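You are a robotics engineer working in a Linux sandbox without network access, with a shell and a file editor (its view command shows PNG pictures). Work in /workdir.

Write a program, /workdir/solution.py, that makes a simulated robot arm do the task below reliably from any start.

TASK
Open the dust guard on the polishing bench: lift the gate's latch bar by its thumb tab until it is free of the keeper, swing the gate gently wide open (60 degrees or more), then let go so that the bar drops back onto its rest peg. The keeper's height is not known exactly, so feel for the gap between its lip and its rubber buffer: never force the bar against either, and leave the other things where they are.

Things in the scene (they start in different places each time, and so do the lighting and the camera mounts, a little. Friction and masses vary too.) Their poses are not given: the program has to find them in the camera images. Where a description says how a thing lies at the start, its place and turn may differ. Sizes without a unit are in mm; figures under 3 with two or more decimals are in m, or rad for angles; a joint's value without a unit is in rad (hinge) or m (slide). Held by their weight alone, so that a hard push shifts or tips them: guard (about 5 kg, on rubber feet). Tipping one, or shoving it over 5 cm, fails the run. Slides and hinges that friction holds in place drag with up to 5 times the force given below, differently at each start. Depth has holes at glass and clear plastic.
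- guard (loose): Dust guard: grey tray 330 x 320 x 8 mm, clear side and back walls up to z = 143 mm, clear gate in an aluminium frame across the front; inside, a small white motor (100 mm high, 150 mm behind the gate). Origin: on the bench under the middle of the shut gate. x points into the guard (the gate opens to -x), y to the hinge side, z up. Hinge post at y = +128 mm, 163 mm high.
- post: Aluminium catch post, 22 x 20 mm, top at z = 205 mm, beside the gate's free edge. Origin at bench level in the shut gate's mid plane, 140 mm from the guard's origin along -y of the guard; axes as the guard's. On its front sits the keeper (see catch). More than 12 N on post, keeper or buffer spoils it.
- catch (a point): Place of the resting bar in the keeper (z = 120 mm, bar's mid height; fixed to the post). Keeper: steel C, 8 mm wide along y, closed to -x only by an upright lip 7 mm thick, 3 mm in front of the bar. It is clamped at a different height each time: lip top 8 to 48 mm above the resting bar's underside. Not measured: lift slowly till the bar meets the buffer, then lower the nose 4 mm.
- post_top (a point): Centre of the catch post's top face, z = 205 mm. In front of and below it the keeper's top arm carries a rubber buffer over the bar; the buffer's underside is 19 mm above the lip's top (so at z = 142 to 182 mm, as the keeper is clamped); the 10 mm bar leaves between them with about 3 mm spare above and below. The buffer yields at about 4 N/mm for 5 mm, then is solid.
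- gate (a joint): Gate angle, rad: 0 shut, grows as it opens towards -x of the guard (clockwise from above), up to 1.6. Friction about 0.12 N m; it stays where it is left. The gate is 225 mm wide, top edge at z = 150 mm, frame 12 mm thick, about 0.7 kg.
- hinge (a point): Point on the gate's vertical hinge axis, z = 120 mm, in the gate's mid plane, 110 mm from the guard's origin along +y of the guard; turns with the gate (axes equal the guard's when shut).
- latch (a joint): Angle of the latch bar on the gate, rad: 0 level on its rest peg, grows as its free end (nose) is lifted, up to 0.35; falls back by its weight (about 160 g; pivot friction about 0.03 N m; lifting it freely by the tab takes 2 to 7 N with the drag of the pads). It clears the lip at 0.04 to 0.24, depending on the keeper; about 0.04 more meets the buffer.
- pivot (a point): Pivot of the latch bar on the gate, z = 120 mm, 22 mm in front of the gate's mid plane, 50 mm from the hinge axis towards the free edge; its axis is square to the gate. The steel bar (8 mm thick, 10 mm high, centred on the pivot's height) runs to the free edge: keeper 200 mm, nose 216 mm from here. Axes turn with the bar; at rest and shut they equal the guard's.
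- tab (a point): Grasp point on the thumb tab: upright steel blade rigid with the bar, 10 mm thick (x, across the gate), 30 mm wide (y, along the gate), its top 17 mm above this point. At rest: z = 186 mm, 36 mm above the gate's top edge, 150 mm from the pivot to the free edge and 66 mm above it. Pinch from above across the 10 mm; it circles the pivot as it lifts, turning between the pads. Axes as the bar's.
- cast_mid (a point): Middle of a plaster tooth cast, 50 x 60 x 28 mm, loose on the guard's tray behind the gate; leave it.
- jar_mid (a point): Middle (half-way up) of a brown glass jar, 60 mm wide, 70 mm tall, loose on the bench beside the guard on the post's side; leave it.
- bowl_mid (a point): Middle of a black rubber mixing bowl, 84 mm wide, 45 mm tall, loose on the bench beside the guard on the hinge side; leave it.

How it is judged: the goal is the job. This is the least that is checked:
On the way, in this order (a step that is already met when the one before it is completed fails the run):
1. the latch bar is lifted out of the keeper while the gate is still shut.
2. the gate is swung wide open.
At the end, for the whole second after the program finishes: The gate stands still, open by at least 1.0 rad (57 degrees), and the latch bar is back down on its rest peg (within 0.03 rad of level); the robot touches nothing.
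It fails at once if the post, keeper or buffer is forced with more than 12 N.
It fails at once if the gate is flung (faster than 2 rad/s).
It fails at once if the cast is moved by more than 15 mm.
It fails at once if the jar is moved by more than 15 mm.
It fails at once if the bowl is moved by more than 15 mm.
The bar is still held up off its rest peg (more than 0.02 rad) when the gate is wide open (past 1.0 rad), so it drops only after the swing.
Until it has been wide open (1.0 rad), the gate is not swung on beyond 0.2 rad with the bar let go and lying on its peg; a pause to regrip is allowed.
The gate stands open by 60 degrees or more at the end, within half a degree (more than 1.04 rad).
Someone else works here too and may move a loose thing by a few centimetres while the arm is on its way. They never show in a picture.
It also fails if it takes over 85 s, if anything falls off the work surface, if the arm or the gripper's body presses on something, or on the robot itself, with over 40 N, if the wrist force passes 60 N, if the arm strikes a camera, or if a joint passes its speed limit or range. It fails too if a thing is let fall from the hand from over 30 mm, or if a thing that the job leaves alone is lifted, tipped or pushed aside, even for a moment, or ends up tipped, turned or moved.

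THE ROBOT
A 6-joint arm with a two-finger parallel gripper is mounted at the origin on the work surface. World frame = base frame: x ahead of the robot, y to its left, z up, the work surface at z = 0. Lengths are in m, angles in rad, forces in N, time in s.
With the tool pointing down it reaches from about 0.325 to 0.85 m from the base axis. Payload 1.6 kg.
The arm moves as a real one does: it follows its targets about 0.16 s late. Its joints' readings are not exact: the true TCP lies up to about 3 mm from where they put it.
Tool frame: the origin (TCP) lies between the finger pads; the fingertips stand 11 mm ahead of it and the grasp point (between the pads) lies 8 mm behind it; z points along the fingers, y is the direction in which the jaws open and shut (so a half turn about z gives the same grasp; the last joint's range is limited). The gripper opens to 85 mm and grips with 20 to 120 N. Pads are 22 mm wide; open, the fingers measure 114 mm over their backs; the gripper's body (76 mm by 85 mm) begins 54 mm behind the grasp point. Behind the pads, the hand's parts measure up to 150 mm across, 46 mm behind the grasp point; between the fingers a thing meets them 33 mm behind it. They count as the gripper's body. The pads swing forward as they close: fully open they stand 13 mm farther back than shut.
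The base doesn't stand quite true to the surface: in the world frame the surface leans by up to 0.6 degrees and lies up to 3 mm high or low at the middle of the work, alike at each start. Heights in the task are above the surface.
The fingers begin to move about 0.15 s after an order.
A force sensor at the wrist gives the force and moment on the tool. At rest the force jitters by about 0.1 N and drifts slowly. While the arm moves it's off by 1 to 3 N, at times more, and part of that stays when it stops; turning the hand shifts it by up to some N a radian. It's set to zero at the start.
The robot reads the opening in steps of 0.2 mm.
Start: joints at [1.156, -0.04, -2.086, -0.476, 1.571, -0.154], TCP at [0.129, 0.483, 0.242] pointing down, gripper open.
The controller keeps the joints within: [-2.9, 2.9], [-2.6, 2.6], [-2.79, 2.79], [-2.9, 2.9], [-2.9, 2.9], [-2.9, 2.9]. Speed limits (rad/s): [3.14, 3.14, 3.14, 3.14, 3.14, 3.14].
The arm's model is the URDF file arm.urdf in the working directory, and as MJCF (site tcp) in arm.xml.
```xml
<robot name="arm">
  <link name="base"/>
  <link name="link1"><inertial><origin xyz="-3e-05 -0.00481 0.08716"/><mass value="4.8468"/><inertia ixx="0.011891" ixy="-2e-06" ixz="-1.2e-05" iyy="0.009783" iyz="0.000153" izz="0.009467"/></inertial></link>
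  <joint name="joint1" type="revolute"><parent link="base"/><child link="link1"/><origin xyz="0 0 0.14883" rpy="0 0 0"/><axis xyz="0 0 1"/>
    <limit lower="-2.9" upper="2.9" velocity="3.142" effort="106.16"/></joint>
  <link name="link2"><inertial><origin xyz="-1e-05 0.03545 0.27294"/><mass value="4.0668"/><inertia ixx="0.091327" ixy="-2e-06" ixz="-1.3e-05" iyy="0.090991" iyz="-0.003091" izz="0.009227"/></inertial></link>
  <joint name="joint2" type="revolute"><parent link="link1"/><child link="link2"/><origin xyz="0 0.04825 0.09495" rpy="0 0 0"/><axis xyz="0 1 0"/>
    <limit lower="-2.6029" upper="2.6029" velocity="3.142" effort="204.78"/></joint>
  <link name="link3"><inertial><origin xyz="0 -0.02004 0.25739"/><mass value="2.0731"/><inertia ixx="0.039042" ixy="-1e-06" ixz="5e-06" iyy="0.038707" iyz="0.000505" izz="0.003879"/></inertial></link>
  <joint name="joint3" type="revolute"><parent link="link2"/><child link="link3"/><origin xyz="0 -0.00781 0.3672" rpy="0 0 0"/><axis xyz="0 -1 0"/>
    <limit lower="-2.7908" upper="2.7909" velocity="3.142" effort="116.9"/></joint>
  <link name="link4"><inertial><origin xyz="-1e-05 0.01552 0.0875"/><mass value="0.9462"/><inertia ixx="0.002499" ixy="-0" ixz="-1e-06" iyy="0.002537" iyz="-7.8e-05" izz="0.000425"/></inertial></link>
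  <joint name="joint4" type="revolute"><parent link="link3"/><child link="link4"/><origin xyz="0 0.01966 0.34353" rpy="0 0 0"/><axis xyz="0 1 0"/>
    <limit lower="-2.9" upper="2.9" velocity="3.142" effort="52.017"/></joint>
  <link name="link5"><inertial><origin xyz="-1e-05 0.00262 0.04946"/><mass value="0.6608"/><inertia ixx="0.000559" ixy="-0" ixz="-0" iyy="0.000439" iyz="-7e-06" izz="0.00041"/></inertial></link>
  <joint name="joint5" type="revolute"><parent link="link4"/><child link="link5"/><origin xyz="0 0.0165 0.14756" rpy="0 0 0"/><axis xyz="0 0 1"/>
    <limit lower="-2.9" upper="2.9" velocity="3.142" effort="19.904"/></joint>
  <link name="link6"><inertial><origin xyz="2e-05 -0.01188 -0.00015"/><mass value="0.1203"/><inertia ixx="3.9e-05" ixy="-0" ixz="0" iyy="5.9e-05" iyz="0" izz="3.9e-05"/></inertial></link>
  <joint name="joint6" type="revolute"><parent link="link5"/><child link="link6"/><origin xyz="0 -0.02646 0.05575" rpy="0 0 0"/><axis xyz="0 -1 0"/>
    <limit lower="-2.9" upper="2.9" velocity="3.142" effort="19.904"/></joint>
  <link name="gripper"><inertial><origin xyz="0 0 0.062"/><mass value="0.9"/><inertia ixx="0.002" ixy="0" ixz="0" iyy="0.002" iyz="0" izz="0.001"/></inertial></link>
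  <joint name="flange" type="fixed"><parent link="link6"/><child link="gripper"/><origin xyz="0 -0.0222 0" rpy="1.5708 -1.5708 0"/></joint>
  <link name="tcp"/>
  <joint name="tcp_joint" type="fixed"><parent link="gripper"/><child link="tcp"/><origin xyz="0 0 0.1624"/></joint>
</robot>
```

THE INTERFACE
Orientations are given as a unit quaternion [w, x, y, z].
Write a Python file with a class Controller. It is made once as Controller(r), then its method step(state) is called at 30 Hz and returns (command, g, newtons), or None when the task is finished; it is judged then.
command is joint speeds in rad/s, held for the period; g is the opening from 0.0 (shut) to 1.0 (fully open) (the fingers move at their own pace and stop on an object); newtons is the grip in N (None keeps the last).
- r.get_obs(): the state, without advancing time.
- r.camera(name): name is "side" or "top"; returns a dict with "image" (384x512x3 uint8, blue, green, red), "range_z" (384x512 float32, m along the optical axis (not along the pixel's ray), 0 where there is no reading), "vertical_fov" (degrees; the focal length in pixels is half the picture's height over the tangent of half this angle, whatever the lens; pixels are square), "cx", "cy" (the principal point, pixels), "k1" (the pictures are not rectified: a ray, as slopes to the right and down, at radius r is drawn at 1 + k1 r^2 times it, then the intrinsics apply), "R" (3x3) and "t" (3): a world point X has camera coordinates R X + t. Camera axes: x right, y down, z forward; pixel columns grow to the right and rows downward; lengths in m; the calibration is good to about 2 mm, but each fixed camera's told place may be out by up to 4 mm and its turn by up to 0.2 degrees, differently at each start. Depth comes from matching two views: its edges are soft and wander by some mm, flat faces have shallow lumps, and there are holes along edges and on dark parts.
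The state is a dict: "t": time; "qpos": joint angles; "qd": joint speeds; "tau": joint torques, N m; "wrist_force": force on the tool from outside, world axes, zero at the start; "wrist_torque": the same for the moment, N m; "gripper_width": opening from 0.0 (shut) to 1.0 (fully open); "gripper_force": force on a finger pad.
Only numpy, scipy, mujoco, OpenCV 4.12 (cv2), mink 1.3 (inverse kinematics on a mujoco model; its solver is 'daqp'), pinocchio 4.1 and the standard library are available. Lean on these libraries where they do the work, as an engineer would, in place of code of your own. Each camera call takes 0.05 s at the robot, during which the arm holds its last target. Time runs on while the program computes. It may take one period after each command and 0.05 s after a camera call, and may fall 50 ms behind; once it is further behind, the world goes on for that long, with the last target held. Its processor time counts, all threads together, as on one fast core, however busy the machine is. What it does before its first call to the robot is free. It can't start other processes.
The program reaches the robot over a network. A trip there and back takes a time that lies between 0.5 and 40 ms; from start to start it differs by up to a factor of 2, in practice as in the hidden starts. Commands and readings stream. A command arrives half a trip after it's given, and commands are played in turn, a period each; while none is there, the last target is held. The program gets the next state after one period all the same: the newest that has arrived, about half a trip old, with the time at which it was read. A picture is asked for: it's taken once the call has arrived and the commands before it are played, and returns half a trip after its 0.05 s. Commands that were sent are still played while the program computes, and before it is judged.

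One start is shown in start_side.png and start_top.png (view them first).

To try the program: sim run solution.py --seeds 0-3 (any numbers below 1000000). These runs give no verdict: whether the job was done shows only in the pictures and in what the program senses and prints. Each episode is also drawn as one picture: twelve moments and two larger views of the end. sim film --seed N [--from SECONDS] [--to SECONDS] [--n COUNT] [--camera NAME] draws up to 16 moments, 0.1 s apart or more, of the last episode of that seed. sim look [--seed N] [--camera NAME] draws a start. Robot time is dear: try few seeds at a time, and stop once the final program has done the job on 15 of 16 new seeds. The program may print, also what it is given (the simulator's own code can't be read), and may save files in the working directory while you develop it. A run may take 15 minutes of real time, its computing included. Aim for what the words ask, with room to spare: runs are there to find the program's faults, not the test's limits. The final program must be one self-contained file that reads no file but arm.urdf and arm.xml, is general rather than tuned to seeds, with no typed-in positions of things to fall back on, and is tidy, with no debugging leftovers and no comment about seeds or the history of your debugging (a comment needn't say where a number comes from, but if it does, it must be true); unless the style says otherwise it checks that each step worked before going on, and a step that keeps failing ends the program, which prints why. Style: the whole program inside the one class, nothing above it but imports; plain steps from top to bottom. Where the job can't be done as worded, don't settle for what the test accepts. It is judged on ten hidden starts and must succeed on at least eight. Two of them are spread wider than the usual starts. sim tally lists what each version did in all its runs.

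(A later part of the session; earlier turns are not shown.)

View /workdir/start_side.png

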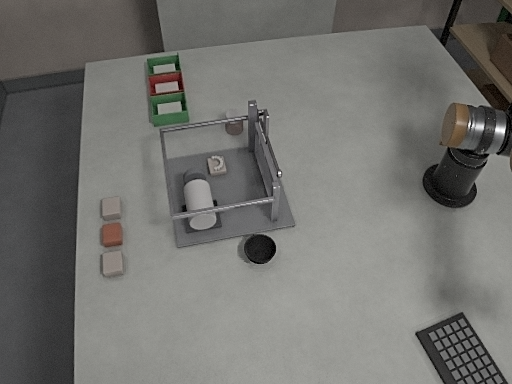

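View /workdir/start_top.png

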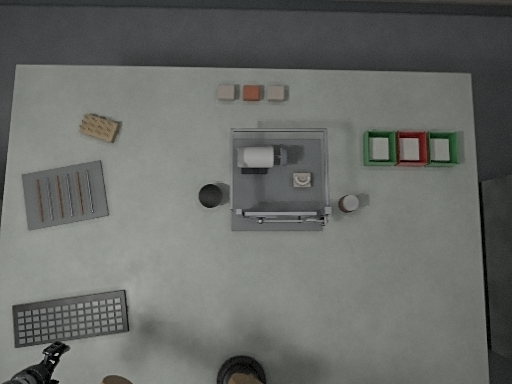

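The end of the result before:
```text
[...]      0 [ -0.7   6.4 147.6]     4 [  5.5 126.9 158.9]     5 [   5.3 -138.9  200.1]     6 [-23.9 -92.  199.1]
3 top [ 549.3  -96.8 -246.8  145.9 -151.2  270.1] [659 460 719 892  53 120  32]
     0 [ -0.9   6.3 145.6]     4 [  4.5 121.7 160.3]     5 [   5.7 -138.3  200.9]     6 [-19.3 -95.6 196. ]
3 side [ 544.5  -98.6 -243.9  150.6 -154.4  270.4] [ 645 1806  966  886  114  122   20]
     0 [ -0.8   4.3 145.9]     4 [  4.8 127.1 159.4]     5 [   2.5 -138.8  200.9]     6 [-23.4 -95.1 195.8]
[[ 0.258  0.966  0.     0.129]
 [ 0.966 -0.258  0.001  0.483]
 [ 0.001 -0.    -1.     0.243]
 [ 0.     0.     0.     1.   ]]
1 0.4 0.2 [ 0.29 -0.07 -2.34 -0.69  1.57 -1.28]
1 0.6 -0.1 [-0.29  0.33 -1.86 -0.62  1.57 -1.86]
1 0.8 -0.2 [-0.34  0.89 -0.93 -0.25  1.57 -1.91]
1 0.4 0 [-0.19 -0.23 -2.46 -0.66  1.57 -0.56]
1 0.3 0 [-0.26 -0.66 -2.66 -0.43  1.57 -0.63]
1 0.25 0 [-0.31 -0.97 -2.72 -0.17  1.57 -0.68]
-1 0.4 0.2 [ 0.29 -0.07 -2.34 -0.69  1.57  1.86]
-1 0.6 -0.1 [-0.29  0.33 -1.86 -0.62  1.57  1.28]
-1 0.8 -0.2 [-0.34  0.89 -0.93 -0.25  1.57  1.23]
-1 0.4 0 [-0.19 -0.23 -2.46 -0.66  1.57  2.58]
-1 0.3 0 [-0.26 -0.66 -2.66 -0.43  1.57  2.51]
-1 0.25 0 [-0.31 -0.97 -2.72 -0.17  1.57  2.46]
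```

```bash
cd /workdir; cat > solution.py <<'E'
import cv2
import mink
import mujoco
import numpy as np
from scipy.optimize import least_squares
from scipy.spatial.transform import Rotation


class Controller:
    """Opens the dust guard: find it, pinch the tab, feel for the gap, swing, let go.

    The steps are generators that yield one command per period; job() lists them in order.
    Lengths are in m, and points of the guard are given in the guard's own frame.
    """

    DT = 1 / 30
    STROKE = 0.085
    GRIP = 20.0

    HINGE = np.array([0.0, 0.110, 0.120])
    PIVOT = np.array([-0.022, 0.060, 0.120])
    TAB = np.array([-0.022, -0.090, 0.186])
    TAB_THICKNESS = 0.010
    NOSE_ARM = 0.216
    TCP_AHEAD = 0.008
    # Mid lines of the guard's top faces, as x0, y0, x1, y1, z.
    RIDGES = np.array([
        [0.000, 0.105, 0.000, -0.110, 0.150],     # gate
        [-0.022, -0.080, -0.022, -0.100, 0.203],  # tab
        [0.010, -0.140, 0.000, -0.140, 0.205],    # catch post
        [0.005, 0.131, 0.005, 0.125, 0.163],      # hinge post
        [0.015, 0.151, 0.269, 0.151, 0.143],      # side wall
        [0.015, -0.151, 0.269, -0.151, 0.143],    # side wall
        [0.269, 0.151, 0.269, -0.151, 0.143],     # back wall
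    ])

    HOVER = 0.075
    APPROACH_GAP = 0.044
    OPEN_ANGLE = 1.22
    DROP_ANGLE = 0.07

    class Failed(Exception):
        """A step did not work and the job cannot go on."""

    def __init__(self, r):
        self.r = r
        model = mujoco.MjModel.from_xml_path("arm.xml")
        self.target = mink.Configuration(model)
        self.measured = mink.Configuration(model)
        self.task = mink.FrameTask("tcp", "site", position_cost=1.0, orientation_cost=0.3)
        self.limits = [mink.ConfigurationLimit(model)]
        self.gap = self.STROKE
        self.forces = []
        self.benches = {}
        self.steps = self.job()

    def step(self, state):
        self.state = state
        self.forces.append(np.array(state["wrist_force"]))
        try:
            return next(self.steps, None)
        except self.Failed as why:
            print(f"Stopped at {state['t']:.1f} s: {why}")
            return None

    # ---------------------------------------------------------------- the job

    def job(self):
        self.target.update(np.array(self.state["qpos"]))
        self.pose = self.tcp()
        self.guard = self.find_guard()
        yield from self.reach_tab()
        yield from self.pinch_tab()
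        yield from self.lift_to_buffer()
        yield from self.swing(self.OPEN_ANGLE)
        yield from self.let_go()

    def reach_tab(self):
        self.gate, self.latch, self.offset = 0.0, 0.0, np.zeros(3)
        self.gap = self.APPROACH_GAP
        yield from self.move(self.hand(up=self.HOVER), 0.3)
        yield from self.wait(0.4)
        self.guard = self.find_guard()
        yield from self.move(self.hand(up=0.045), 0.1)
        yield from self.move(self.hand(), 0.03)
        yield from self.wait(0.4)
        self.find_guard()

    def pinch_tab(self):
        self.mark = 'probe'
        zero = yield from self.tare()
        while (self.force() - zero) @ self.guard[:3, 0] > -2.5:
            self.offset[0] += (0.008 if self.offset[0] < 0.005 else 0.004) * self.DT
            if self.offset[0] > 0.03:
                raise self.Failed("no tab")
            yield self.command(self.hand())
        x = (np.linalg.inv(self.guard) @ self.tcp())[0, 3]
        face = x - self.state["gripper_width"] * self.STROKE / 2
        shift = face + self.TAB_THICKNESS / 2 - self.TAB[0]
        print("shift", shift, self.offset)
        self.guard[:3, 3] += shift * self.guard[:3, 0]
        self.offset[:] = [-0.001, 0, 0]
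        self.mark = 'centre'
        yield from self.move(self.hand(), 0.03)
        self.zero = yield from self.tare()
        self.mark = 'close'
        while self.gap > 0:
            self.gap = max(0.0, self.gap - (0.04 if self.gap > 0.018 else 0.01) * self.DT)
            yield self.command(self.hand())
        yield from self.wait(0.5)
        print("width", self.state["gripper_width"] * self.STROKE, self.state["gripper_force"])

    def lift_to_buffer(self):
        self.mark = 'lift'
        while True:
            self.latch += 0.02 * self.DT
            f = self.guard[:3, :3].T @ (self.force() - self.zero)
            arm = Rotation.from_rotvec([-self.latch, 0, 0]).apply(self.TAB - self.PIVOT)
            radial = arm / np.linalg.norm(arm)
            self.offset += 0.0002 * self.DT * (radial * (radial @ f) + [f[0], 0, 0])
            if np.cross(arm, f)[0] / 0.2 > 5.0 or self.latch > 0.3:
                break
            yield self.command(self.hand())
        print("latch", self.latch, self.offset)
        self.mark = 'lower'
        for _ in range(10):
            self.latch -= 0.0055 / self.NOSE_ARM / 10
            yield self.command(self.hand())
        yield from self.wait(0.5)

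    def swing(self, angle):
        self.mark = 'swing'
        rate = 0
        while self.gate < angle:
            rate = min(0.02 if self.gate < 0.07 else 0.2, rate + 0.2 * self.DT, np.sqrt(0.4 * (angle - self.gate)) + 0.01)
            self.gate += rate * self.DT
            f = self.gate_axes().T @ (self.force() - self.zero)
            self.offset[1] += 0.0003 * self.DT * f[1]
            if f[0] > 9:
                raise self.Failed("blocked")
            yield self.command(self.hand())
        print("offset", self.offset)
        yield from self.wait(0.3)

    def let_go(self):
        self.mark = 'down'
        while self.latch > self.DROP_ANGLE:
            self.latch -= 0.1 * self.DT
            yield self.command(self.hand())
        yield from self.wait(0.3)
        self.mark = 'open'
        while self.gap < self.APPROACH_GAP:
            self.gap += 0.04 * self.DT
            yield self.command(self.hand())
        yield from self.wait(0.5)
        self.latch = 0
        yield from self.move(self.hand(up=0.1), 0.1)
        yield from self.wait(0.5)
        self.find_guard()

    # ---------------------------------------------------------------- moving and feeling

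    def gate_axes(self):
        return self.guard[:3, :3] @ Rotation.from_rotvec([0, 0, -self.gate]).as_matrix()

    def hand(self, up=0.0):
        """The TCP pose that holds the tab at the present gate and latch angles."""
        swing = Rotation.from_rotvec([0, 0, -self.gate]).as_matrix()
        lift = Rotation.from_rotvec([-self.latch, 0, 0]).as_matrix()
        on_bar = self.TAB - self.PIVOT - [0, 0, self.TCP_AHEAD]
        on_gate = self.PIVOT - self.HINGE + lift @ on_bar + self.offset + [0, 0, up]
        pose = np.eye(4)
        pose[:3, :3] = swing @ lift @ np.array([[0, 1, 0], [1, 0, 0], [0, 0, -1]])
        pose[:3, 3] = self.HINGE + swing @ on_gate
        return self.guard @ pose

    def tcp(self):
        self.measured.update(np.array(self.state["qpos"]))
        return self.measured.get_transform_frame_to_world("tcp", "site").as_matrix()

    def force(self, samples=2):
        return np.mean(self.forces[-samples:], axis=0)

    def command(self, pose):
        """The command that takes the arm's target to pose in one period."""
        self.pose = pose
        self.task.set_target(mink.SE3.from_matrix(pose))
        speeds = mink.solve_ik(self.target, [self.task], self.DT, "daqp", 1e-6, limits=self.limits)
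        speeds /= max(1.0, np.abs(speeds).max() / 2.0)
        self.target.integrate_inplace(speeds, self.DT)
        return speeds, self.gap / self.STROKE, self.GRIP

    def wait(self, seconds):
        for _ in range(round(seconds / self.DT)):
            yield self.command(self.pose)

    def tare(self):
        yield from self.wait(0.5)
        return self.force(5)

    def move(self, goal, speed):
        start = self.pose
        turn = Rotation.from_matrix(goal[:3, :3] @ start[:3, :3].T).as_rotvec()
        shift = goal[:3, 3] - start[:3, 3]
        seconds = max(0.4, np.linalg.norm(shift) / speed, np.linalg.norm(turn) / 0.8)
        for u in np.linspace(0, 1, round(seconds / self.DT) + 1)[1:]:
            s = (1 - np.cos(np.pi * u)) / 2
            pose = np.eye(4)
            pose[:3, :3] = Rotation.from_rotvec(s * turn).as_matrix() @ start[:3, :3]
            pose[:3, 3] = start[:3, 3] + s * shift
            yield self.command(pose)

    # ---------------------------------------------------------------- seeing

    def high_points(self, name):
        """One camera's points at the height of the guard's top, as x, y, height above the bench."""
        shots = [self.r.camera(name) for _ in range(3)]
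        self.shots = getattr(self, 'shots', []) + [(name, shots, self.tcp())]
        cam = shots[0]
        depths = np.array([shot["range_z"] for shot in shots])
        depth = depths.sum(0) / np.maximum((depths > 0).sum(0), 1)
        rows, cols = np.indices(depth.shape)
        focal = depth.shape[0] / 2 / np.tan(np.radians(cam["vertical_fov"]) / 2)
        drawn = np.dstack([cols - cam["cx"], rows - cam["cy"]]) / focal
        slopes = drawn
        for _ in range(4):
            slopes = drawn / (1 + cam["k1"] * (slopes ** 2).sum(-1, keepdims=True))
        cloud = (np.dstack([slopes * depth[..., None], depth]) - cam["t"]) @ cam["R"]
        seen = depth > 0
        if name not in self.benches:
            self.benches[name] = self.fit_bench(cloud[seen][::7])
        bench = self.benches[name]
        cloud[..., 2] -= cloud[..., :2] @ bench[:2] + bench[2]
        # The arm and its blurred outline are left out.
        arm = (cloud[..., 2] > 0.225) | (np.linalg.norm(cloud - self.tcp()[:3, 3], axis=-1) < 0.04)
        arm = cv2.dilate((arm & seen).astype(np.uint8), np.ones((7, 7), np.uint8)) > 0
        return cloud[seen & ~arm & (cloud[..., 2] > 0.13)]

    def fit_bench(self, points):
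        """The bench within the arm's reach, as a, b, c of z = a x + b y + c."""
        points = points[(np.hypot(points[:, 0], points[:, 1]) < 0.95) & (points[:, 0] > 0.2)]
        terms = np.c_[points[:, :2], np.ones(len(points))]
        plane = np.zeros(3)
        for band in (0.02, 0.01, 0.005, 0.004, 0.004):
            flat = np.abs(terms @ plane - points[:, 2]) < band
            plane = np.linalg.lstsq(terms[flat], points[flat, 2], rcond=None)[0]
        return plane

    def search(self, points):
        """Rough x, y and turn of the guard, by matching its plan against the points' plan."""
        cell, half = 0.006, 56
        corner = np.array([-0.3, -1.1])
        plan = np.zeros((2, 290, 370), np.float32)
        cells = np.round((points[:, :2] - corner) / cell).astype(int)
        inside = ((cells >= 0) & (cells < plan.shape[1:])).all(1)
        plan[(points[inside, 2] > 0.185).astype(int), cells[inside, 0], cells[inside, 1]] = 1
        plan = cv2.GaussianBlur(np.dstack(plan), (0, 0), 1.0)
        best = (-np.inf, None)
        for turn in np.radians(np.arange(-90, 91, 4)):
            outline = np.zeros((2, 2 * half + 1, 2 * half + 1), np.float32)
            for ridge in self.RIDGES:
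                ends = ridge[:4].reshape(2, 2) @ self.turn_matrix(turn).T / cell + half
                a, b = np.round(ends[:, ::-1]).astype(int).tolist()
                tall = int(ridge[4] > 0.185)
                cv2.line(outline[tall], a, b, 1.0 + 3.0 * tall)
            scores = cv2.matchTemplate(plan, np.dstack(outline), cv2.TM_CCORR)
            _, score, _, (col, row) = cv2.minMaxLoc(scores)
            if score > best[0]:
                best = (score, np.r_[corner + (np.array([row, col]) + half) * cell, turn])
        return best[1]

    @staticmethod
    def turn_matrix(turn):
        return np.array([[np.cos(turn), -np.sin(turn)], [np.sin(turn), np.cos(turn)]])

    def misses(self, points, place):
        """Level offsets of every point from every ridge, with the guard at place (x, y, turn)."""
        local = (points[:, :2] - place[:2]) @ self.turn_matrix(place[2])
        along = self.RIDGES[:, 2:4] - self.RIDGES[:, :2]
        from_start = local[:, None] - self.RIDGES[:, :2]
        share = np.clip((from_start * along).sum(-1) / (along ** 2).sum(-1), 0, 1)
        return from_start - share[..., None] * along

    def refine(self, points, place):
        """Fits the ridges to the points; returns the place and the count of points on each ridge."""
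        for reach in (0.025, 0.015, 0.012):
            distance = np.linalg.norm(self.misses(points, place), axis=-1)
            distance[np.abs(points[:, 2:] - self.RIDGES[:, 4]) > 0.010] = np.inf
            near = distance.min(1) < reach
            used, ridge = points[near], distance.argmin(1)[near]
            if len(used) < 100:
                raise self.Failed("the guard is not to be seen")
            place = least_squares(lambda p: self.misses(used, p)[np.arange(len(used)), ridge].ravel(),
                                  place, loss="soft_l1", f_scale=0.004, ftol=1e-4).x
        return place, np.bincount(ridge, minlength=len(self.RIDGES))

    def find_guard(self):
        views = [self.high_points(name) for name in ("top", "side")]
        rough = self.search(np.vstack(views))
        fits = [self.refine(points, rough) for points in views]
        print(round(self.state['t'], 2), np.round(rough * 1000), [(np.round(p * 1000, 1), n) for p, n in fits])
        x, y, turn = np.mean([place for place, _ in fits], axis=0)
        a, b, c = np.mean(list(self.benches.values()), axis=0)
        guard = np.eye(4)
        guard[:3, :3] = (Rotation.from_rotvec([b, -a, 0]) * Rotation.from_rotvec([0, 0, turn])).as_matrix()
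        guard[:3, 3] = [x, y, a * x + b * y + c] - 0.15 * guard[:3, 2] * [1, 1, 0]
        return guard
E
cat > dev/mk.sh <<'E'
# builds a logging copy of the solution
cp solution.py dev/logged.py
cat >> dev/logged.py <<'F'

import pickle, time
_Base = Controller
class Controller(_Base):
    def __init__(s, r):
        super().__init__(r); s.log=[]; s.name='/workdir/dev/log_%d.pkl'%time.time_ns()
    def step(s, st):
        out = super().step(st)
        g=s.steps; names=[]
        while g is not None and g.gi_frame is not None: names.append(g.gi_code.co_name); g=g.gi_yieldfrom
        s.log.append(dict(st=st, mark='/'.join(names[1:]), gate=getattr(s,'gate',0), latch=getattr(s,'latch',0), off=np.array(getattr(s,'offset',np.zeros(3))), guard=np.array(getattr(s,'guard',np.eye(4))), pose=s.pose, tcp=s.tcp(), q=s.target.q.copy(), gap=s.gap))
        if out is None:
            pickle.dump((s.log,getattr(s,'shots',None)), open(s.name,'wb')); print(s.name)
        return out
F
E
cat > dev/off.py <<'E'
import sys,pickle,glob,time,numpy as np
sys.path.insert(0,'.');from solution import Controller
for fn in sorted(glob.glob('dev/g_*.pkl')):
    d=pickle.load(open(fn,'rb'))
    class R:
        k=0
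        def camera(s,n): s.k+=1; return d['f'][s.k%4][n]
    c=Controller(R());c.state=d['st'];t=time.process_time();c.find_guard();print(time.process_time()-t,c.benches)
E
python3 dev/off.py
```

```text
0.0 [ 666.   76. -105.] [(array([ 662.9,   80.3, -117.9]), array([187,  21,  24,  28, 193,  22, 228])), (array([ 666.2,   79.2, -119.3]), array([228,  20,  32,  41, 508, 376, 389]))]
1.3955484830000002 {'top': array([-0.00040426,  0.01426043, -0.00634532]), 'side': array([-0.00122941,  0.00948519,  0.00031005])}
0.0 [612. -32. 105.] [(array([609.7, -38.1, 112.3]), array([191,  21,  32,  19, 125, 127, 234])), (array([613.7, -30.9, 113.5]), array([289,  12,  44,  46, 464, 329,  83]))]
2.1558408700000005 {'top': array([ 0.00351653,  0.01057508, -0.0035763 ]), 'side': array([ 0.00408476,  0.01145109, -0.00486847])}
0.0 [504. 100.  35.] [(array([507.2,  90.9,  59.7]), array([ 85,   1,  22,  17, 172,  11, 194])), (array([507.8, 100.1,  52.7]), array([463,  20,  33,  49, 562, 376, 130]))]
1.3476481550000008 {'top': array([ 0.00015816,  0.00839013, -0.00226568]), 'side': array([0.00064059, 0.00652801, 0.00126426])}
0.0 [ 546. -104. -244.] [(array([ 549.3,  -98.3, -251.9]), array([162,   7,  34,  14, 124, 189, 244])), (array([ 544.5, -100.3, -243.4]), array([165,   9,  34,  31, 462, 253, 219]))]
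1.519364145 {'top': array([ 0.00059314,  0.01161515, -0.00084811]), 'side': array([-0.00325089,  0.01224154, -0.00423137])}
```

```bash
cd /workdir; python3 - <<'E'
s=open('solution.py').read()
s=s.replace('''        cell, half = 0.006, 56
        corner = np.array([-0.3, -1.1])
        plan = np.zeros((2, 290, 370), np.float32)
''','''        cell, half = 0.01, 33
        corner = np.array([-0.15, -0.95])
        plan = np.zeros((2, 145, 190), np.float32)
''').replace("np.arange(-90, 91, 4)","np.arange(-90, 91, 5)")
s=s.replace("        self.benches = {}\n","        self.benches = {}\n        cv2.setNumThreads(1)\n")
open('solution.py','w').write(s)
E
OPENBLAS_NUM_THREADS=1 python3 dev/off.py; sh dev/mk.sh; sim run dev/logged.py --seeds 0
```

```text
0.0 [660.  70. -87.] [(array([ 662.9,   80.2, -117.4]), array([186,  21,  24,  28, 192,  23, 227])), (array([ 666.2,   79.2, -119.3]), array([228,  20,  32,  41, 508, 376, 389]))]
0.6170882440000001 {'top': array([-0.00040426,  0.01426043, -0.00634532]), 'side': array([-0.00122941,  0.00948519,  0.00031005])}
0.0 [610. -30.  87.] [(array([609.7, -38.1, 112.3]), array([191,  21,  32,  19, 125, 126, 235])), (array([613.7, -30.8, 113.3]), array([288,  12,  44,  46, 464, 329,  83]))]
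0.601111626 {'top': array([ 0.00351653,  0.01057508, -0.0035763 ]), 'side': array([ 0.00408476,  0.01145109, -0.00486847])}
0.0 [510. 100.   0.] [(array([507.2,  90.9,  59.7]), array([ 85,   1,  22,  17, 172,  11, 194])), (array([507.8, 100.2,  52.5]), array([464,  20,  33,  48, 562, 376, 130]))]
0.8311705179999997 {'top': array([ 0.00015816,  0.00839013, -0.00226568]), 'side': array([0.00064059, 0.00652801, 0.00126426])}
0.0 [ 550. -100. -262.] [(array([ 549.3,  -98.3, -251.9]), array([162,   7,  34,  14, 124, 189, 244])), (array([ 544.5, -100.3, -243.5]), array([165,   9,  34,  31, 462, 253, 218]))]
0.6797785890000001 {'top': array([ 0.00059314,  0.01161515, -0.00084811]), 'side': array([-0.00325089,  0.01224154, -0.00423137])}
seed 0: ran (46.06 s, 1.89 s of it while the program computed)
  peaks (forces smoothed over 0.04 s; joint_speed as a share of its limit): {'wrist_N': 10.68, 'joint_speed': 0.43}
  printed:
    0.0 [ 550. -100. -262.] [(array([ 548.9,  -98.4, -249.3]), array([162,   6,  34,  13, 116, 175, 232])), (array([ 544.7, -100.3, -243.7]), array([181,   0,  31,  30, 463, 254, 218]))]
    3.53 [ 550. -100. -262.] [(array([ 548.9,  -99.5, -245.1]), array([143,   0,   0,  14, 119, 149, 245])), (array([ 544.8, -100.5, -242. ]), array([166,   9,   1,  29, 465, 256, 221]))]
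    6.52 [ 550. -100. -262.] [(array([ 548.6,  -99.4, -246.7]), array([131,   0,   0,  15, 125, 161, 238])), (array([ 544.9, -101.1, -238.9]), array([126,   0,   0,  32, 448, 239, 230]))]
    shift -0.0019026559290703203 [0.0144 0.     0.    ]
    width 0.009796896955503512 19.495689868927002
    latch 0.2573333333333347 [-0.00167694 -0.0001695   0.00010995]
    offset [-0.00167694 -0.00281609  0.00010995]
    43.72 [ 550. -100. -262.] [(array([ 549.8,  -98.1, -252.1]), array([  9,   0,  32,  13, 118, 171, 236])), (array([ 545. , -100. , -245.6]), array([ 18,   0,  34,  32, 477, 243, 220]))]
    /workdir/dev/log_1799215537590593568.pkl
seed 0 drawn, picture: /workdir/pics/film_5_0.png
1 run
```

View /workdir/pics/film_5_0.png

```bash
cd /workdir; cat > dev/plot.py <<'E'
import numpy as np,pickle,glob,cv2,sys
from scipy.spatial.transform import Rotation as Ro
def load(fn):
    L,_=pickle.load(open(fn,'rb'));D={}
    D['t']=np.array([l['st']['t'] for l in L]);ax=[l['guard'][:3,:3]@Ro.from_rotvec([0,0,-l['gate']]).as_matrix() for l in L]
    D['f']=np.array([a.T@l['st']['wrist_force'] for a,l in zip(ax,L)]);D['m']=np.array([a.T@l['st']['wrist_torque'] for a,l in zip(ax,L)])
    D['e']=np.array([a.T@(l['tcp']-l['pose'])[:3,3] for a,l in zip(ax,L)])*1000
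    D['off']=np.array([l['off'] for l in L])*1000;D['ang']=np.array([[l['gate']/4,l['latch'],l['st']['gripper_force']/100] for l in L]);D['L']=L
    return D
def plot(D,rows,W=1800,H=260):
    out=[];t=D['t'];X=(t/t[-1]*(W-60)+50).astype(int)
    for k,lo,hi,stp in rows:
        im=np.full((H,W,3),255,'u1');Y=lambda v:((hi-v)/(hi-lo)*(H-1)).clip(-5,H+5).astype(int)
        for v in np.arange(lo,hi+1e-9,stp): y=int(Y(np.array(v)));cv2.line(im,(50,y),(W,y),(215,)*3);cv2.putText(im,'%.2g'%round(v,4),(0,y+4),0,.4,(0,0,0))
        for s in range(0,int(t[-1]),2): x=int(s/t[-1]*(W-60)+50);cv2.line(im,(x,0),(x,H),(225,)*3);cv2.putText(im,str(s),(x,H-3),0,.4,(0,0,0))
        for j,c in enumerate([(0,0,255),(0,160,0),(255,0,0)]): cv2.polylines(im,[np.c_[X,Y(D[k][:,j])].astype('i4')],False,c)
        cv2.putText(im,k,(60,15),0,.6,(0,0,0));im[-1]=0;out.append(im)
    return np.vstack(out)
if __name__=='__main__':
    fs=sys.argv[1:] or sorted(glob.glob('dev/log_*'))[-1:]
    if len(fs)==1: im=plot(load(fs[0]),[('f',-12,12,2),('m',-1.5,1.5,.5),('e',-3,3,1),('off',-6,6,2),('ang',0,.35,.05)])
    else: im=np.vstack([plot(load(f),[('f',-12,12,2)]) for f in fs])
    cv2.imwrite('dev/plot.png',im)
E
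python3 dev/plot.py
```

View /workdir/dev/plot.png

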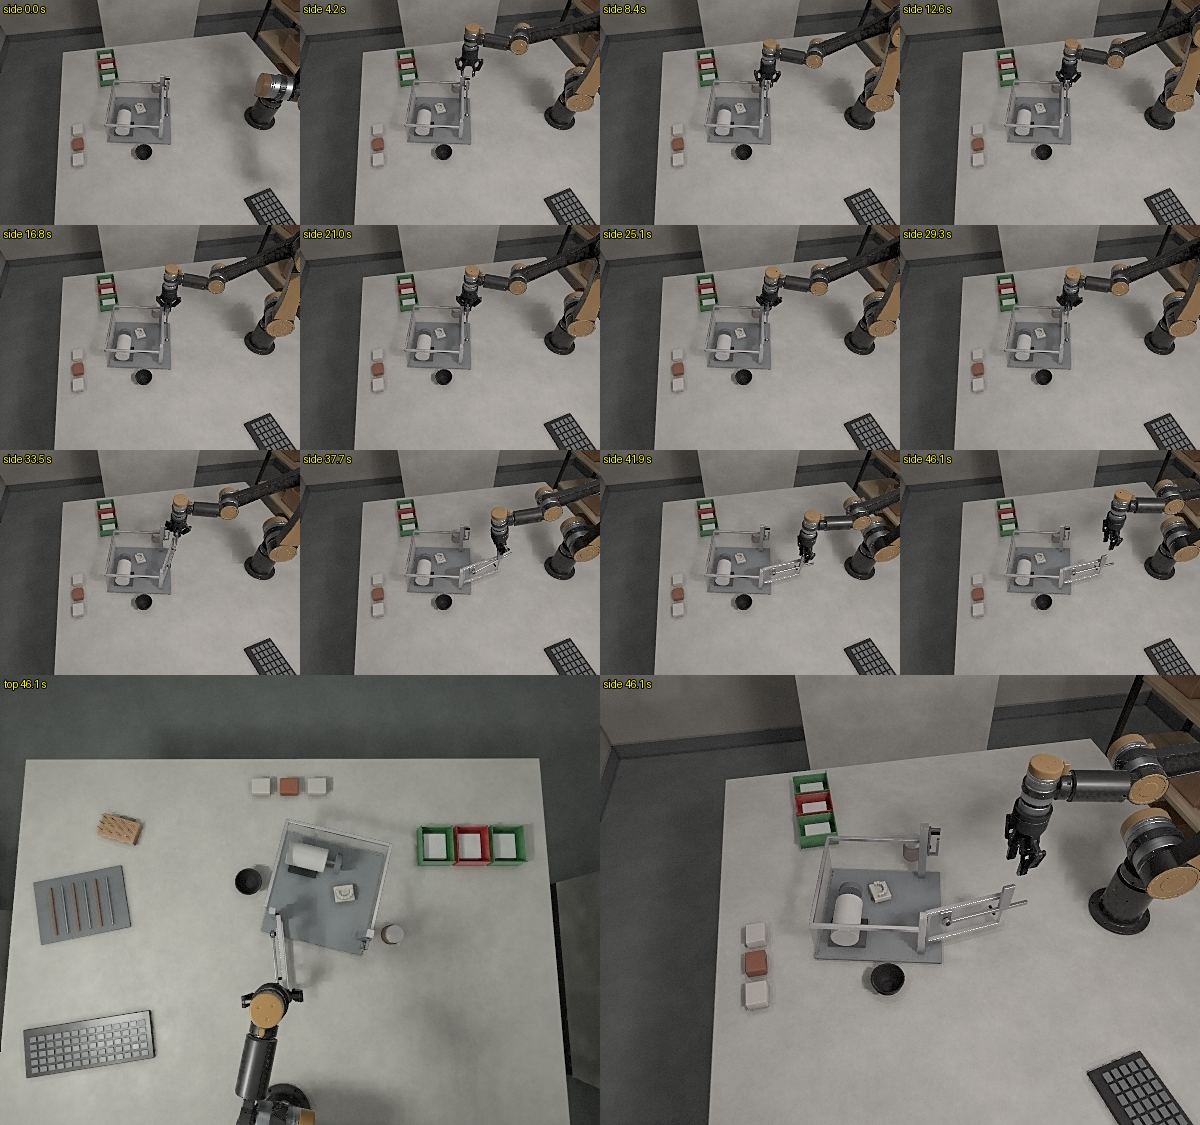

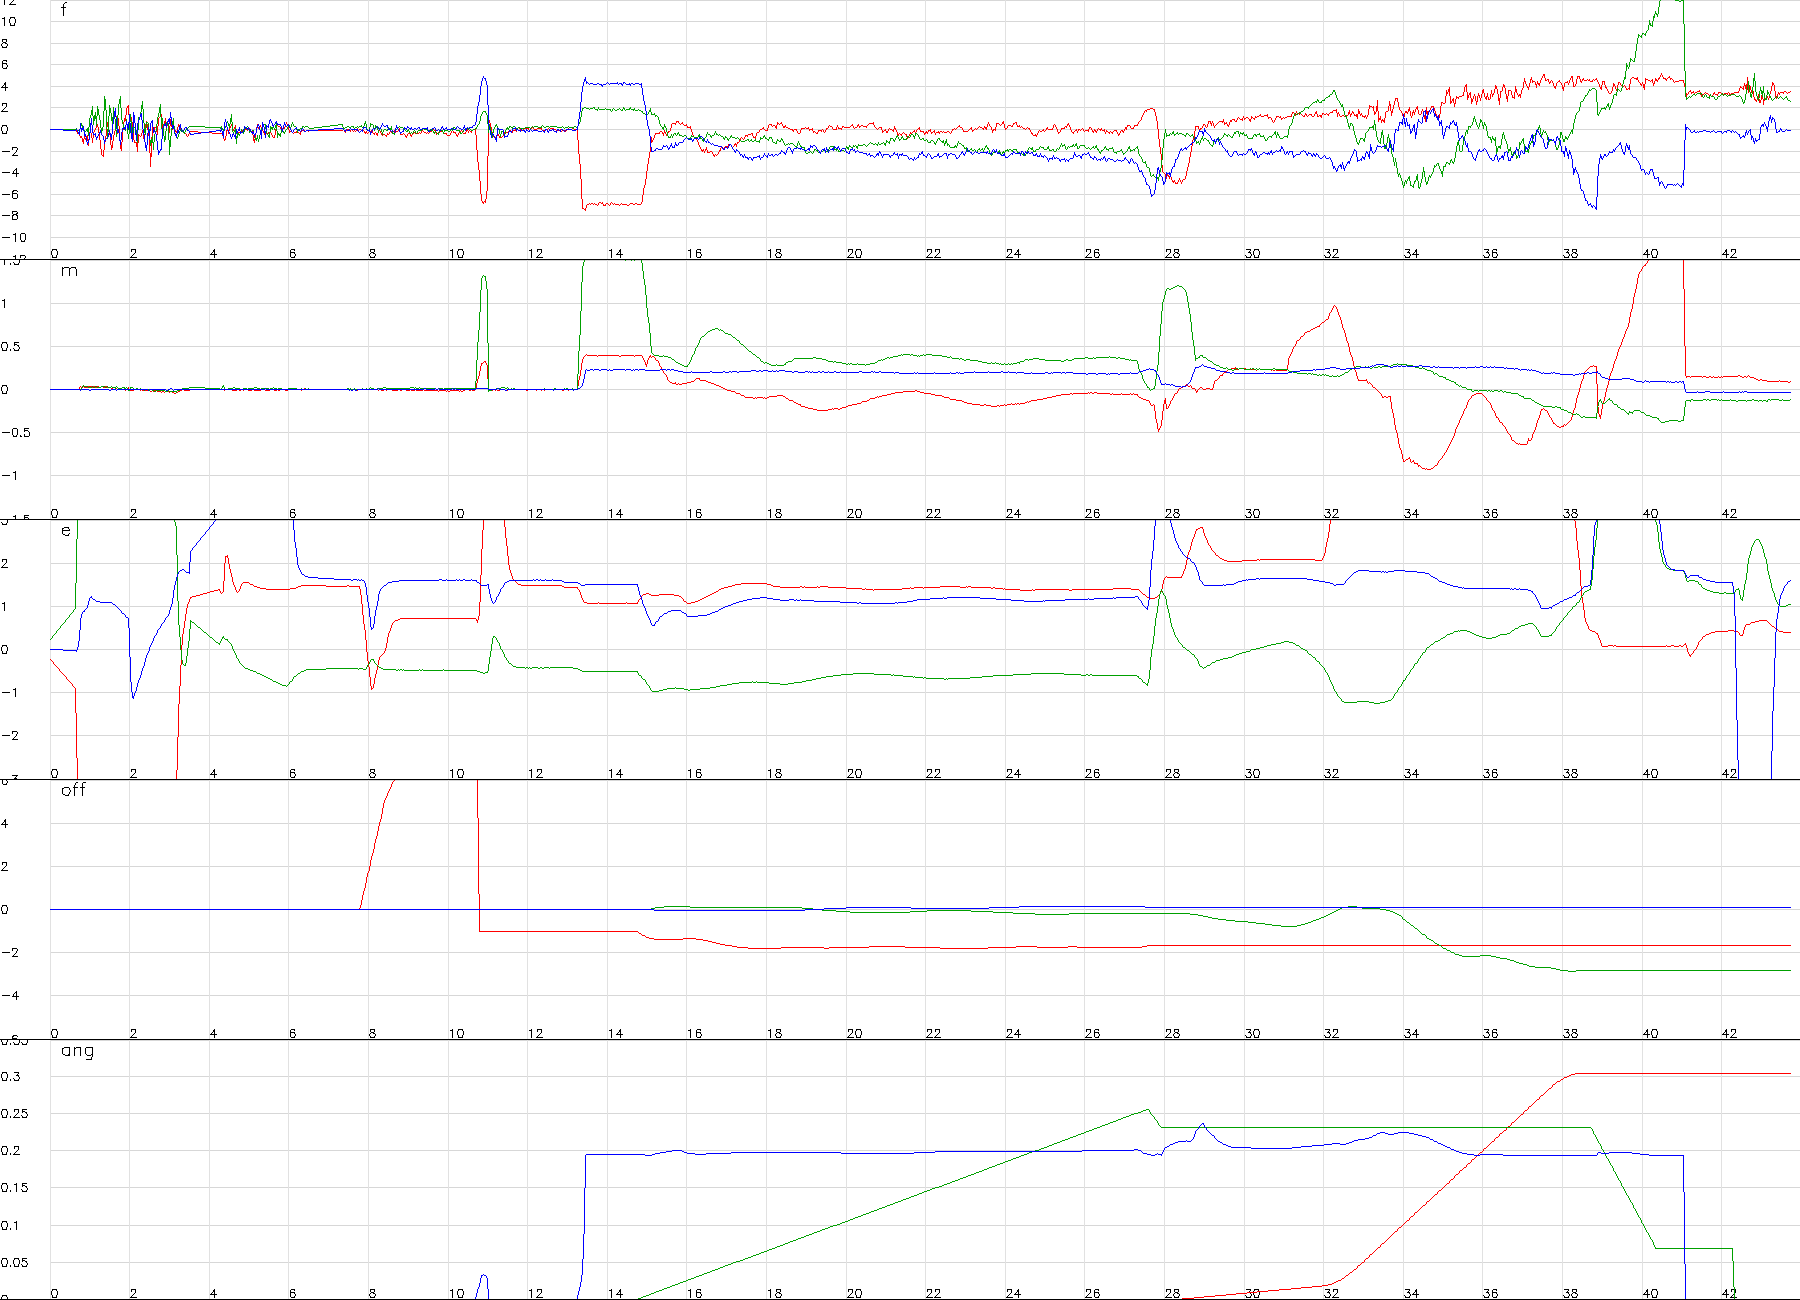

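```bash
cd /workdir; cat > dev/zoom.py <<'E'
import sys,glob;sys.path.insert(0,'dev');from plot import *
np.set_printoptions(precision=2,suppress=True,linewidth=200,floatmode='fixed')
D=load(sys.argv[4] if len(sys.argv)>4 else sorted(glob.glob('dev/log_*'))[-1]);a,b=map(float,sys.argv[1:3])
for i in np.where((D['t']>a)&(D['t']<b))[0][::int(sys.argv[3])]:
    l=D['L'][i];p=(np.linalg.inv(l['guard'])@l['tcp'])[:3,3]*1000
    print('%.2f %.4f %.3f'%(D['t'][i],l['latch'],l['gate']),D['f'][i],D['m'][i],p,(l['st']['qpos']-l['q'])*1000,'%.1f %.1f'%(l['st']['gripper_width']*85,l['gap']*1000))
E
python3 dev/zoom.py 0 1.2 4; echo;python3 dev/zoom.py 10.4 11.3 1; echo; python3 dev/zoom.py 12.9 13.6 2; echo; python3 dev/zoom.py 26.9 29.6 2
```

```text
0.63 0.0000 0.000 [-0.04 -0.01 -0.10] [-0.00  0.00 -0.00] [-548.05  462.51  237.63] [ 2.12  2.62  2.49 -0.13 -0.00  2.15] 84.9 44.0
0.77 0.0000 0.000 [-0.72  0.08  0.57] [ 0.03  0.01 -0.01] [-548.01  462.35  238.49] [18.80 21.40 21.51 -1.43  0.66 18.09] 83.6 44.0
0.90 0.0000 0.000 [-0.96 -0.18 -0.42] [0.03 0.03 0.00] [-542.87  457.31  239.19] [41.41 47.22 44.66 -5.50  1.78 40.45] 65.9 44.0
1.03 0.0000 0.000 [-0.33  1.46  1.00] [0.03 0.03 0.00] [-530.42  445.46  240.09] [ 66.74  72.86  63.90 -13.90   1.06  66.69] 46.3 44.0
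1.17 0.0000 0.000 [ 0.19  0.37 -0.92] [0.03 0.04 0.00] [-511.74  426.33  240.77] [ 96.17  95.63  76.27 -24.15   0.89  96.96] 44.0 44.0

10.42 0.0000 0.000 [-0.34 -0.03  0.36] [-0.01  0.01  0.00] [ -8.21 -90.48 179.61] [-0.52 -1.76  0.19 -2.76 -0.10 -0.31] 44.0 44.0
10.45 0.0000 0.000 [-0.34  0.14 -0.06] [-0.00  0.01 -0.00] [ -8.08 -90.48 179.61] [-0.52 -1.75  0.18 -2.76 -0.11 -0.31] 44.0 44.0
10.48 0.0000 0.000 [0.00 0.05 0.14] [-0.00  0.01 -0.00] [ -7.94 -90.48 179.61] [-0.52 -1.75  0.18 -2.76 -0.11 -0.32] 44.0 44.0
10.52 0.0000 0.000 [-0.24  0.01  0.08] [-0.00  0.01  0.00] [ -7.81 -90.48 179.61] [-0.52 -1.75  0.18 -2.77 -0.11 -0.31] 44.0 44.0
10.55 0.0000 0.000 [-0.12  0.09  0.18] [-0.01  0.01 -0.00] [ -7.68 -90.48 179.61] [-0.52 -1.75  0.18 -2.77 -0.10 -0.31] 44.0 44.0
10.58 0.0000 0.000 [-0.25 -0.05  0.18] [-0.01  0.01 -0.00] [ -7.54 -90.48 179.61] [-0.52 -1.76  0.18 -2.77 -0.11 -0.31] 44.0 44.0
10.62 0.0000 0.000 [-0.14 -0.10  0.18] [-0.01  0.01  0.00] [ -7.41 -90.48 179.61] [-0.52 -1.75  0.18 -2.77 -0.11 -0.31] 44.0 44.0
10.65 0.0000 0.000 [-0.03 -0.04  0.35] [-0.01  0.01  0.00] [ -7.28 -90.48 179.61] [-0.53 -1.76  0.18 -2.76 -0.11 -0.31] 44.0 44.0
10.68 0.0000 0.000 [0.02 0.07 0.43] [-0.00  0.01  0.00] [ -7.15 -90.48 179.61] [-0.52 -1.75  0.18 -2.76 -0.11 -0.31] 44.0 44.0
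10.72 0.0000 0.000 [-1.02  0.09  0.92] [0.03 0.19 0.01] [ -7.04 -90.49 179.59] [-0.51 -1.76  0.16 -2.70 -0.19 -0.32] 44.0 44.0
10.75 0.0000 0.000 [-2.69  0.41  1.96] [0.11 0.48 0.01] [ -6.96 -90.51 179.56] [-0.50 -1.82  0.09 -2.57 -0.38 -0.34] 44.0 44.0
10.78 0.0000 0.000 [-4.12  0.52  2.76] [0.17 0.75 0.01] [ -5.01 -90.52 179.53] [-0.34 -1.24  0.85 -2.23 -0.60 -0.41] 44.0 44.0
10.82 0.0000 0.000 [-5.38  1.02  3.59] [0.25 1.03 0.02] [ -4.95 -90.52 179.51] [-0.04  0.02  2.49 -1.70 -0.84 -0.46] 44.0 44.0
10.85 0.0000 0.000 [-6.59  1.43  4.33] [0.30 1.27 0.01] [ -4.90 -90.54 179.49] [ 0.38  1.91  4.93 -1.04 -1.11  0.05] 44.0 44.0
10.88 0.0000 0.000 [-6.81  1.63  4.88] [0.32 1.32 0.01] [ -4.89 -90.55 179.49] [ 0.86  4.26  7.96 -0.32 -1.26  0.50] 44.0 44.0
10.92 0.0000 0.000 [-6.69  1.66  4.69] [0.32 1.31 0.01] [ -4.89 -90.55 179.49] [ 1.39  7.09 11.55  0.44 -1.28  1.03] 44.0 44.0
10.95 0.0000 0.000 [-6.77  1.67  4.68] [0.33 1.31 0.01] [ -4.89 -90.54 179.48] [ 2.02 10.34 15.68  1.32 -1.28  1.63] 44.0 44.0
10.98 0.0000 0.000 [-5.35  1.33  3.96] [0.26 1.12 0.01] [ -4.92 -90.54 179.50] [ 2.67 13.81 20.10  2.24 -1.24  2.31] 44.0 44.0
11.02 0.0000 0.000 [ 0.45 -0.29  0.60] [-0.02 -0.02 -0.00] [ -5.24 -90.47 179.50] [ 3.37 16.80 23.91  3.10 -1.25  3.03] 44.0 44.0
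11.05 0.0000 0.000 [0.84 0.44 0.15] [-0.00 -0.01  0.00] [ -6.02 -90.24 179.32] [ 4.09 19.12 26.52  3.92 -1.06  3.76] 44.0 44.0
11.08 0.0000 0.000 [ 0.08 -0.40 -0.73] [-0.01 -0.01  0.00] [ -7.09 -89.97 179.15] [ 4.60 20.61 27.95  4.19 -0.50  4.48] 44.0 44.0
11.12 0.0000 0.000 [-0.46 -0.77 -0.34] [-0.01  0.00  0.00] [ -8.33 -89.78 179.08] [ 4.87 21.29 28.50  4.12  0.04  4.57] 44.0 44.0
11.15 0.0000 0.000 [-0.67 -0.02 -0.46] [-0.00  0.00 -0.00] [ -9.72 -89.70 179.08] [ 4.94 21.22 28.24  3.86  0.25  4.47] 44.0 44.0
11.18 0.0000 0.000 [-0.74  0.24 -0.80] [-0.01  0.00 -0.00] [-11.20 -89.71 179.11] [ 4.80 20.45 27.22  3.46  0.25  4.27] 44.0 44.0
11.22 0.0000 0.000 [-1.05  0.45 -1.16] [-0.00  0.01  0.01] [-12.71 -89.75 179.17] [ 4.50 19.03 25.46  2.96  0.26  3.97] 44.0 44.0
11.25 0.0000 0.000 [-0.26  0.30  0.11] [-0.01  0.01  0.01] [-14.20 -89.81 179.23] [ 4.05 17.03 23.01  2.35  0.25  3.57] 44.0 44.0
11.28 0.0000 0.000 [-0.79 -0.21  0.01] [-0.01  0.01  0.00] [-15.62 -89.87 179.30] [ 3.49 14.52 19.99  1.67  0.26  3.08] 44.0 44.0

12.92 0.0000 0.000 [-0.07  0.13 -0.14] [ 0.00  0.01 -0.00] [-21.56 -90.42 179.56] [-0.22 -0.01  2.31 -2.32  0.25  0.02] 14.8 13.0
12.98 0.0000 0.000 [-0.10  0.22  0.05] [0.01 0.01 0.00] [-21.57 -90.42 179.56] [-0.22 -0.01  2.30 -2.32  0.25  0.02] 14.0 12.3
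13.05 0.0000 0.000 [-0.02  0.17 -0.04] [-0.00  0.00  0.00] [-21.56 -90.42 179.56] [-0.22 -0.01  2.30 -2.33  0.25  0.01] 13.4 11.7
13.12 0.0000 0.000 [ 0.06  0.17 -0.08] [-0.00  0.01 -0.00] [-21.57 -90.42 179.56] [-0.22 -0.01  2.30 -2.32  0.25  0.02] 12.9 11.0
13.18 0.0000 0.000 [-0.03  0.28 -0.10] [-0.00  0.00  0.00] [-21.57 -90.44 179.56] [-0.21 -0.01  2.29 -2.33  0.12  0.02] 12.1 10.3
13.25 0.0000 0.000 [-0.00  0.16  0.04] [-0.01  0.00  0.00] [-21.57 -90.44 179.56] [-0.21 -0.01  2.30 -2.33  0.12  0.01] 11.5 9.7
13.32 0.0000 0.000 [-3.59  0.81  1.97] [0.18 0.73 0.02] [-21.68 -90.48 179.52] [-0.20 -0.14  2.10 -2.25 -0.19  0.00] 10.8 9.0
13.38 0.0000 0.000 [-7.34  1.92  3.83] [0.35 1.40 0.04] [-21.85 -90.51 179.47] [-0.19 -0.42  1.72 -2.19 -0.58 -0.05] 10.2 8.3
13.45 0.0000 0.000 [-7.46  2.04  4.79] [0.40 1.59 0.22] [-21.91 -90.52 179.50] [-0.18 -0.63  1.55 -2.17 -0.69 -0.59] 9.8 7.7
13.52 0.0000 0.000 [-6.91  1.97  4.32] [0.39 1.52 0.22] [-21.93 -90.51 179.51] [-0.18 -0.67  1.52 -2.17 -0.70 -0.62] 9.8 7.0
13.58 0.0000 0.000 [-6.91  1.95  4.25] [0.39 1.51 0.23] [-21.93 -90.52 179.51] [-0.18 -0.67  1.51 -2.18 -0.71 -0.62] 9.8 6.3

26.92 0.2433 0.000 [-0.06 -1.81 -2.95] [-0.05  0.36  0.18] [-22.36 -72.41 213.76] [-2.24  0.50  1.91 -3.31  3.65 -1.97] 9.8 0.0
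26.98 0.2447 0.000 [-0.26 -2.28 -2.89] [-0.06  0.36  0.18] [-22.35 -72.28 213.95] [-2.24  0.49  1.93 -3.32  3.66 -1.97] 9.8 0.0
27.05 0.2460 0.000 [-0.04 -2.05 -2.77] [-0.05  0.35  0.19] [-22.36 -72.16 214.12] [-2.23  0.48  1.91 -3.34  3.66 -1.96] 9.8 0.0
27.12 0.2473 0.000 [ 0.39 -1.57 -3.20] [-0.05  0.34  0.18] [-22.36 -72.03 214.30] [-2.24  0.46  1.89 -3.33  3.65 -1.96] 9.8 0.0
27.18 0.2487 0.000 [ 0.14 -1.94 -2.69] [-0.05  0.33  0.19] [-22.36 -71.91 214.47] [-2.25  0.44  1.87 -3.35  3.66 -1.98] 9.8 0.0
27.25 0.2500 0.000 [ 0.34 -1.98 -3.14] [-0.06  0.34  0.19] [-22.36 -71.78 214.65] [-2.25  0.44  1.88 -3.35  3.65 -1.98] 9.8 0.0
27.32 0.2513 0.000 [ 0.39 -1.62 -3.23] [-0.06  0.33  0.19] [-22.36 -71.66 214.83] [-2.26  0.42  1.87 -3.34  3.64 -1.98] 9.8 0.0
27.38 0.2527 0.000 [ 0.73 -2.37 -3.86] [-0.09  0.22  0.20] [-22.39 -71.58 214.93] [-2.34  0.47  1.80 -3.31  3.59 -1.97] 9.8 0.0
27.45 0.2540 0.000 [ 1.28 -2.91 -4.09] [-0.11  0.15  0.21] [-22.43 -71.52 215.01] [-2.47  0.54  1.71 -3.28  3.58 -1.95] 9.8 0.0
27.52 0.2553 0.000 [ 1.75 -2.93 -4.56] [-0.12  0.07  0.22] [-22.46 -71.46 215.10] [-2.61  0.59  1.61 -3.25  3.57 -1.95] 9.8 0.0
27.58 0.2567 0.000 [ 1.86 -3.49 -5.09] [-0.13  0.03  0.23] [-22.48 -71.37 215.22] [-2.69  0.61  1.52 -3.23  3.57 -1.95] 9.8 0.0
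27.65 0.2522 0.000 [ 1.96 -4.16 -5.66] [-0.16 -0.01  0.23] [-22.49 -71.28 215.35] [ 0.48 -0.09  2.35 -1.51 -2.27  1.21] 9.8 0.0
27.72 0.2471 0.000 [ 1.88 -4.17 -6.01] [-0.17  0.01  0.23] [-22.49 -71.23 215.41] [ 3.66 -0.81  3.21  0.15 -7.99  4.29] 9.8 0.0
27.78 0.2421 0.000 [ 1.48 -4.46 -5.40] [-0.31  0.07  0.23] [-22.48 -71.22 215.41] [  6.46  -1.52   3.95   1.58 -12.88   7.06] 9.8 0.0
27.85 0.2370 0.000 [-0.41 -4.71 -3.53] [-0.48  0.32  0.17] [-22.44 -71.27 215.27] [  8.00  -2.25   4.69   2.98 -14.83   8.14] 9.8 0.0
27.92 0.2319 0.000 [-2.59 -3.39 -4.34] [-0.40  0.82  0.06] [-22.34 -71.43 215.07] [  8.65  -2.96   5.30   3.93 -14.96   8.17] 9.8 0.0
27.98 0.2319 0.000 [-4.03 -1.20 -5.05] [-0.20  1.02  0.06] [-22.11 -71.54 214.94] [ 6.25 -2.95  5.17  2.83 -9.16  5.25] 9.8 0.0
28.05 0.2319 0.000 [-4.56 -0.61 -4.00] [-0.22  1.16  0.05] [-21.99 -71.71 214.69] [ 4.29 -2.78  4.52  1.14 -4.84  2.85] 9.8 0.0
28.12 0.2319 0.000 [-4.58 -0.54 -4.00] [-0.19  1.16  0.06] [-22.00 -72.02 214.26] [ 2.78 -2.27  3.89 -0.11 -2.39  1.46] 9.8 0.0
28.18 0.2319 0.000 [-4.63 -0.46 -3.80] [-0.12  1.17  0.05] [-22.00 -72.27 213.91] [ 1.76 -1.76  3.49 -0.96 -0.96  0.76] 9.8 0.0
28.25 0.2319 0.000 [-4.74 -0.57 -3.42] [-0.06  1.19  0.04] [-22.00 -72.45 213.66] [ 1.16 -1.34  3.27 -1.50 -0.26  0.43] 9.8 0.0
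28.32 0.2319 0.000 [-5.00 -0.27 -2.69] [-0.03  1.21  0.03] [-22.01 -72.57 213.49] [ 0.83 -1.02  3.13 -1.86  0.02  0.27] 9.8 0.0
28.38 0.2319 0.000 [-4.58 -0.41 -2.17] [0.01 1.20 0.03] [-22.01 -72.67 213.36] [ 0.59 -0.79  3.03 -2.10  0.18  0.17] 9.8 0.0
28.45 0.2319 0.000 [-4.79 -0.42 -1.93] [0.02 1.18 0.03] [-22.01 -72.74 213.26] [ 0.44 -0.52  3.03 -2.35  0.25 -0.08] 9.8 0.0
28.52 0.2319 0.001 [-4.49 -0.68 -1.70] [0.04 1.15 0.04] [-22.02 -72.79 213.19] [ 0.34  0.09  3.33 -2.83  0.31 -1.23] 9.8 0.0
28.58 0.2319 0.003 [-3.69 -0.38 -1.69] [0.04 1.05 0.06] [-22.04 -72.82 213.15] [ 0.29  0.70  3.69 -3.37  0.37 -2.59] 9.8 0.0
28.65 0.2319 0.004 [-2.36 -0.61 -1.42] [0.04 0.85 0.10] [-22.08 -72.85 213.11] [ 0.22  1.27  4.01 -3.87  0.41 -3.94] 9.8 0.0
28.72 0.2319 0.005 [-1.11 -0.42 -1.16] [0.02 0.61 0.16] [-22.13 -72.88 213.05] [ 0.16  1.84  4.29 -4.37  0.46 -4.73] 9.8 0.0
28.78 0.2319 0.007 [ 0.24 -0.84 -0.78] [-0.00  0.34  0.26] [-22.19 -72.93 212.97] [ 0.06  2.42  4.56 -4.88  0.50 -4.63] 9.8 0.0
28.85 0.2319 0.008 [ 0.25 -1.14 -0.45] [-0.01  0.37  0.26] [-22.34 -73.03 212.81] [-0.13  2.98  4.63 -5.34  0.54 -4.45] 9.8 0.0
28.92 0.2319 0.009 [ 0.13 -1.15 -0.20] [0.02 0.39 0.27] [-22.56 -73.14 212.63] [-0.60  3.31  4.48 -5.79  1.23 -4.28] 9.8 0.0
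28.98 0.2319 0.011 [ 0.44 -1.03 -0.54] [0.00 0.38 0.27] [-22.88 -73.16 212.52] [-1.19  3.17  4.22 -5.84  2.53 -4.15] 9.8 0.0
29.05 0.2319 0.012 [ 0.14 -0.94 -0.26] [0.01 0.36 0.26] [-23.29 -73.12 212.51] [-1.16  2.82  4.02 -5.32  2.45 -3.98] 9.8 0.0
29.12 0.2319 0.013 [ 0.71 -1.04 -0.47] [0.01 0.34 0.25] [-23.68 -73.07 212.51] [-1.14  2.50  3.87 -4.85  2.48 -3.86] 9.8 0.0
29.18 0.2319 0.015 [ 0.34 -1.47 -0.82] [-0.00  0.33  0.25] [-24.03 -73.03 212.51] [-1.10  2.23  3.76 -4.47  2.51 -3.76] 9.8 0.0
29.25 0.2319 0.016 [ 0.22 -0.90 -0.97] [0.08 0.30 0.24] [-24.36 -73.00 212.51] [-1.05  2.05  3.68 -4.19  2.46 -3.68] 9.8 0.0
29.32 0.2319 0.017 [ 0.50 -1.08 -0.88] [0.10 0.28 0.22] [-24.67 -72.95 212.52] [-0.84  1.91  3.60 -3.97  1.99 -3.62] 9.8 0.0
29.38 0.2319 0.019 [ 0.74 -1.02 -1.36] [0.14 0.27 0.22] [-24.97 -72.92 212.52] [-0.69  1.83  3.54 -3.83  1.66 -3.60] 9.8 0.0
29.45 0.2319 0.020 [ 0.63 -0.76 -1.47] [0.16 0.25 0.21] [-25.25 -72.88 212.52] [-0.54  1.78  3.51 -3.71  1.36 -3.59] 9.8 0.0
29.52 0.2319 0.021 [ 0.45 -0.36 -1.77] [0.19 0.24 0.20] [-25.52 -72.84 212.52] [-0.43  1.74  3.49 -3.63  1.13 -3.59] 9.8 0.0
29.58 0.2319 0.023 [ 0.46 -0.62 -1.92] [0.22 0.24 0.20] [-25.78 -72.82 212.53] [-0.36  1.71  3.47 -3.58  0.95 -3.61] 9.8 0.0
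```

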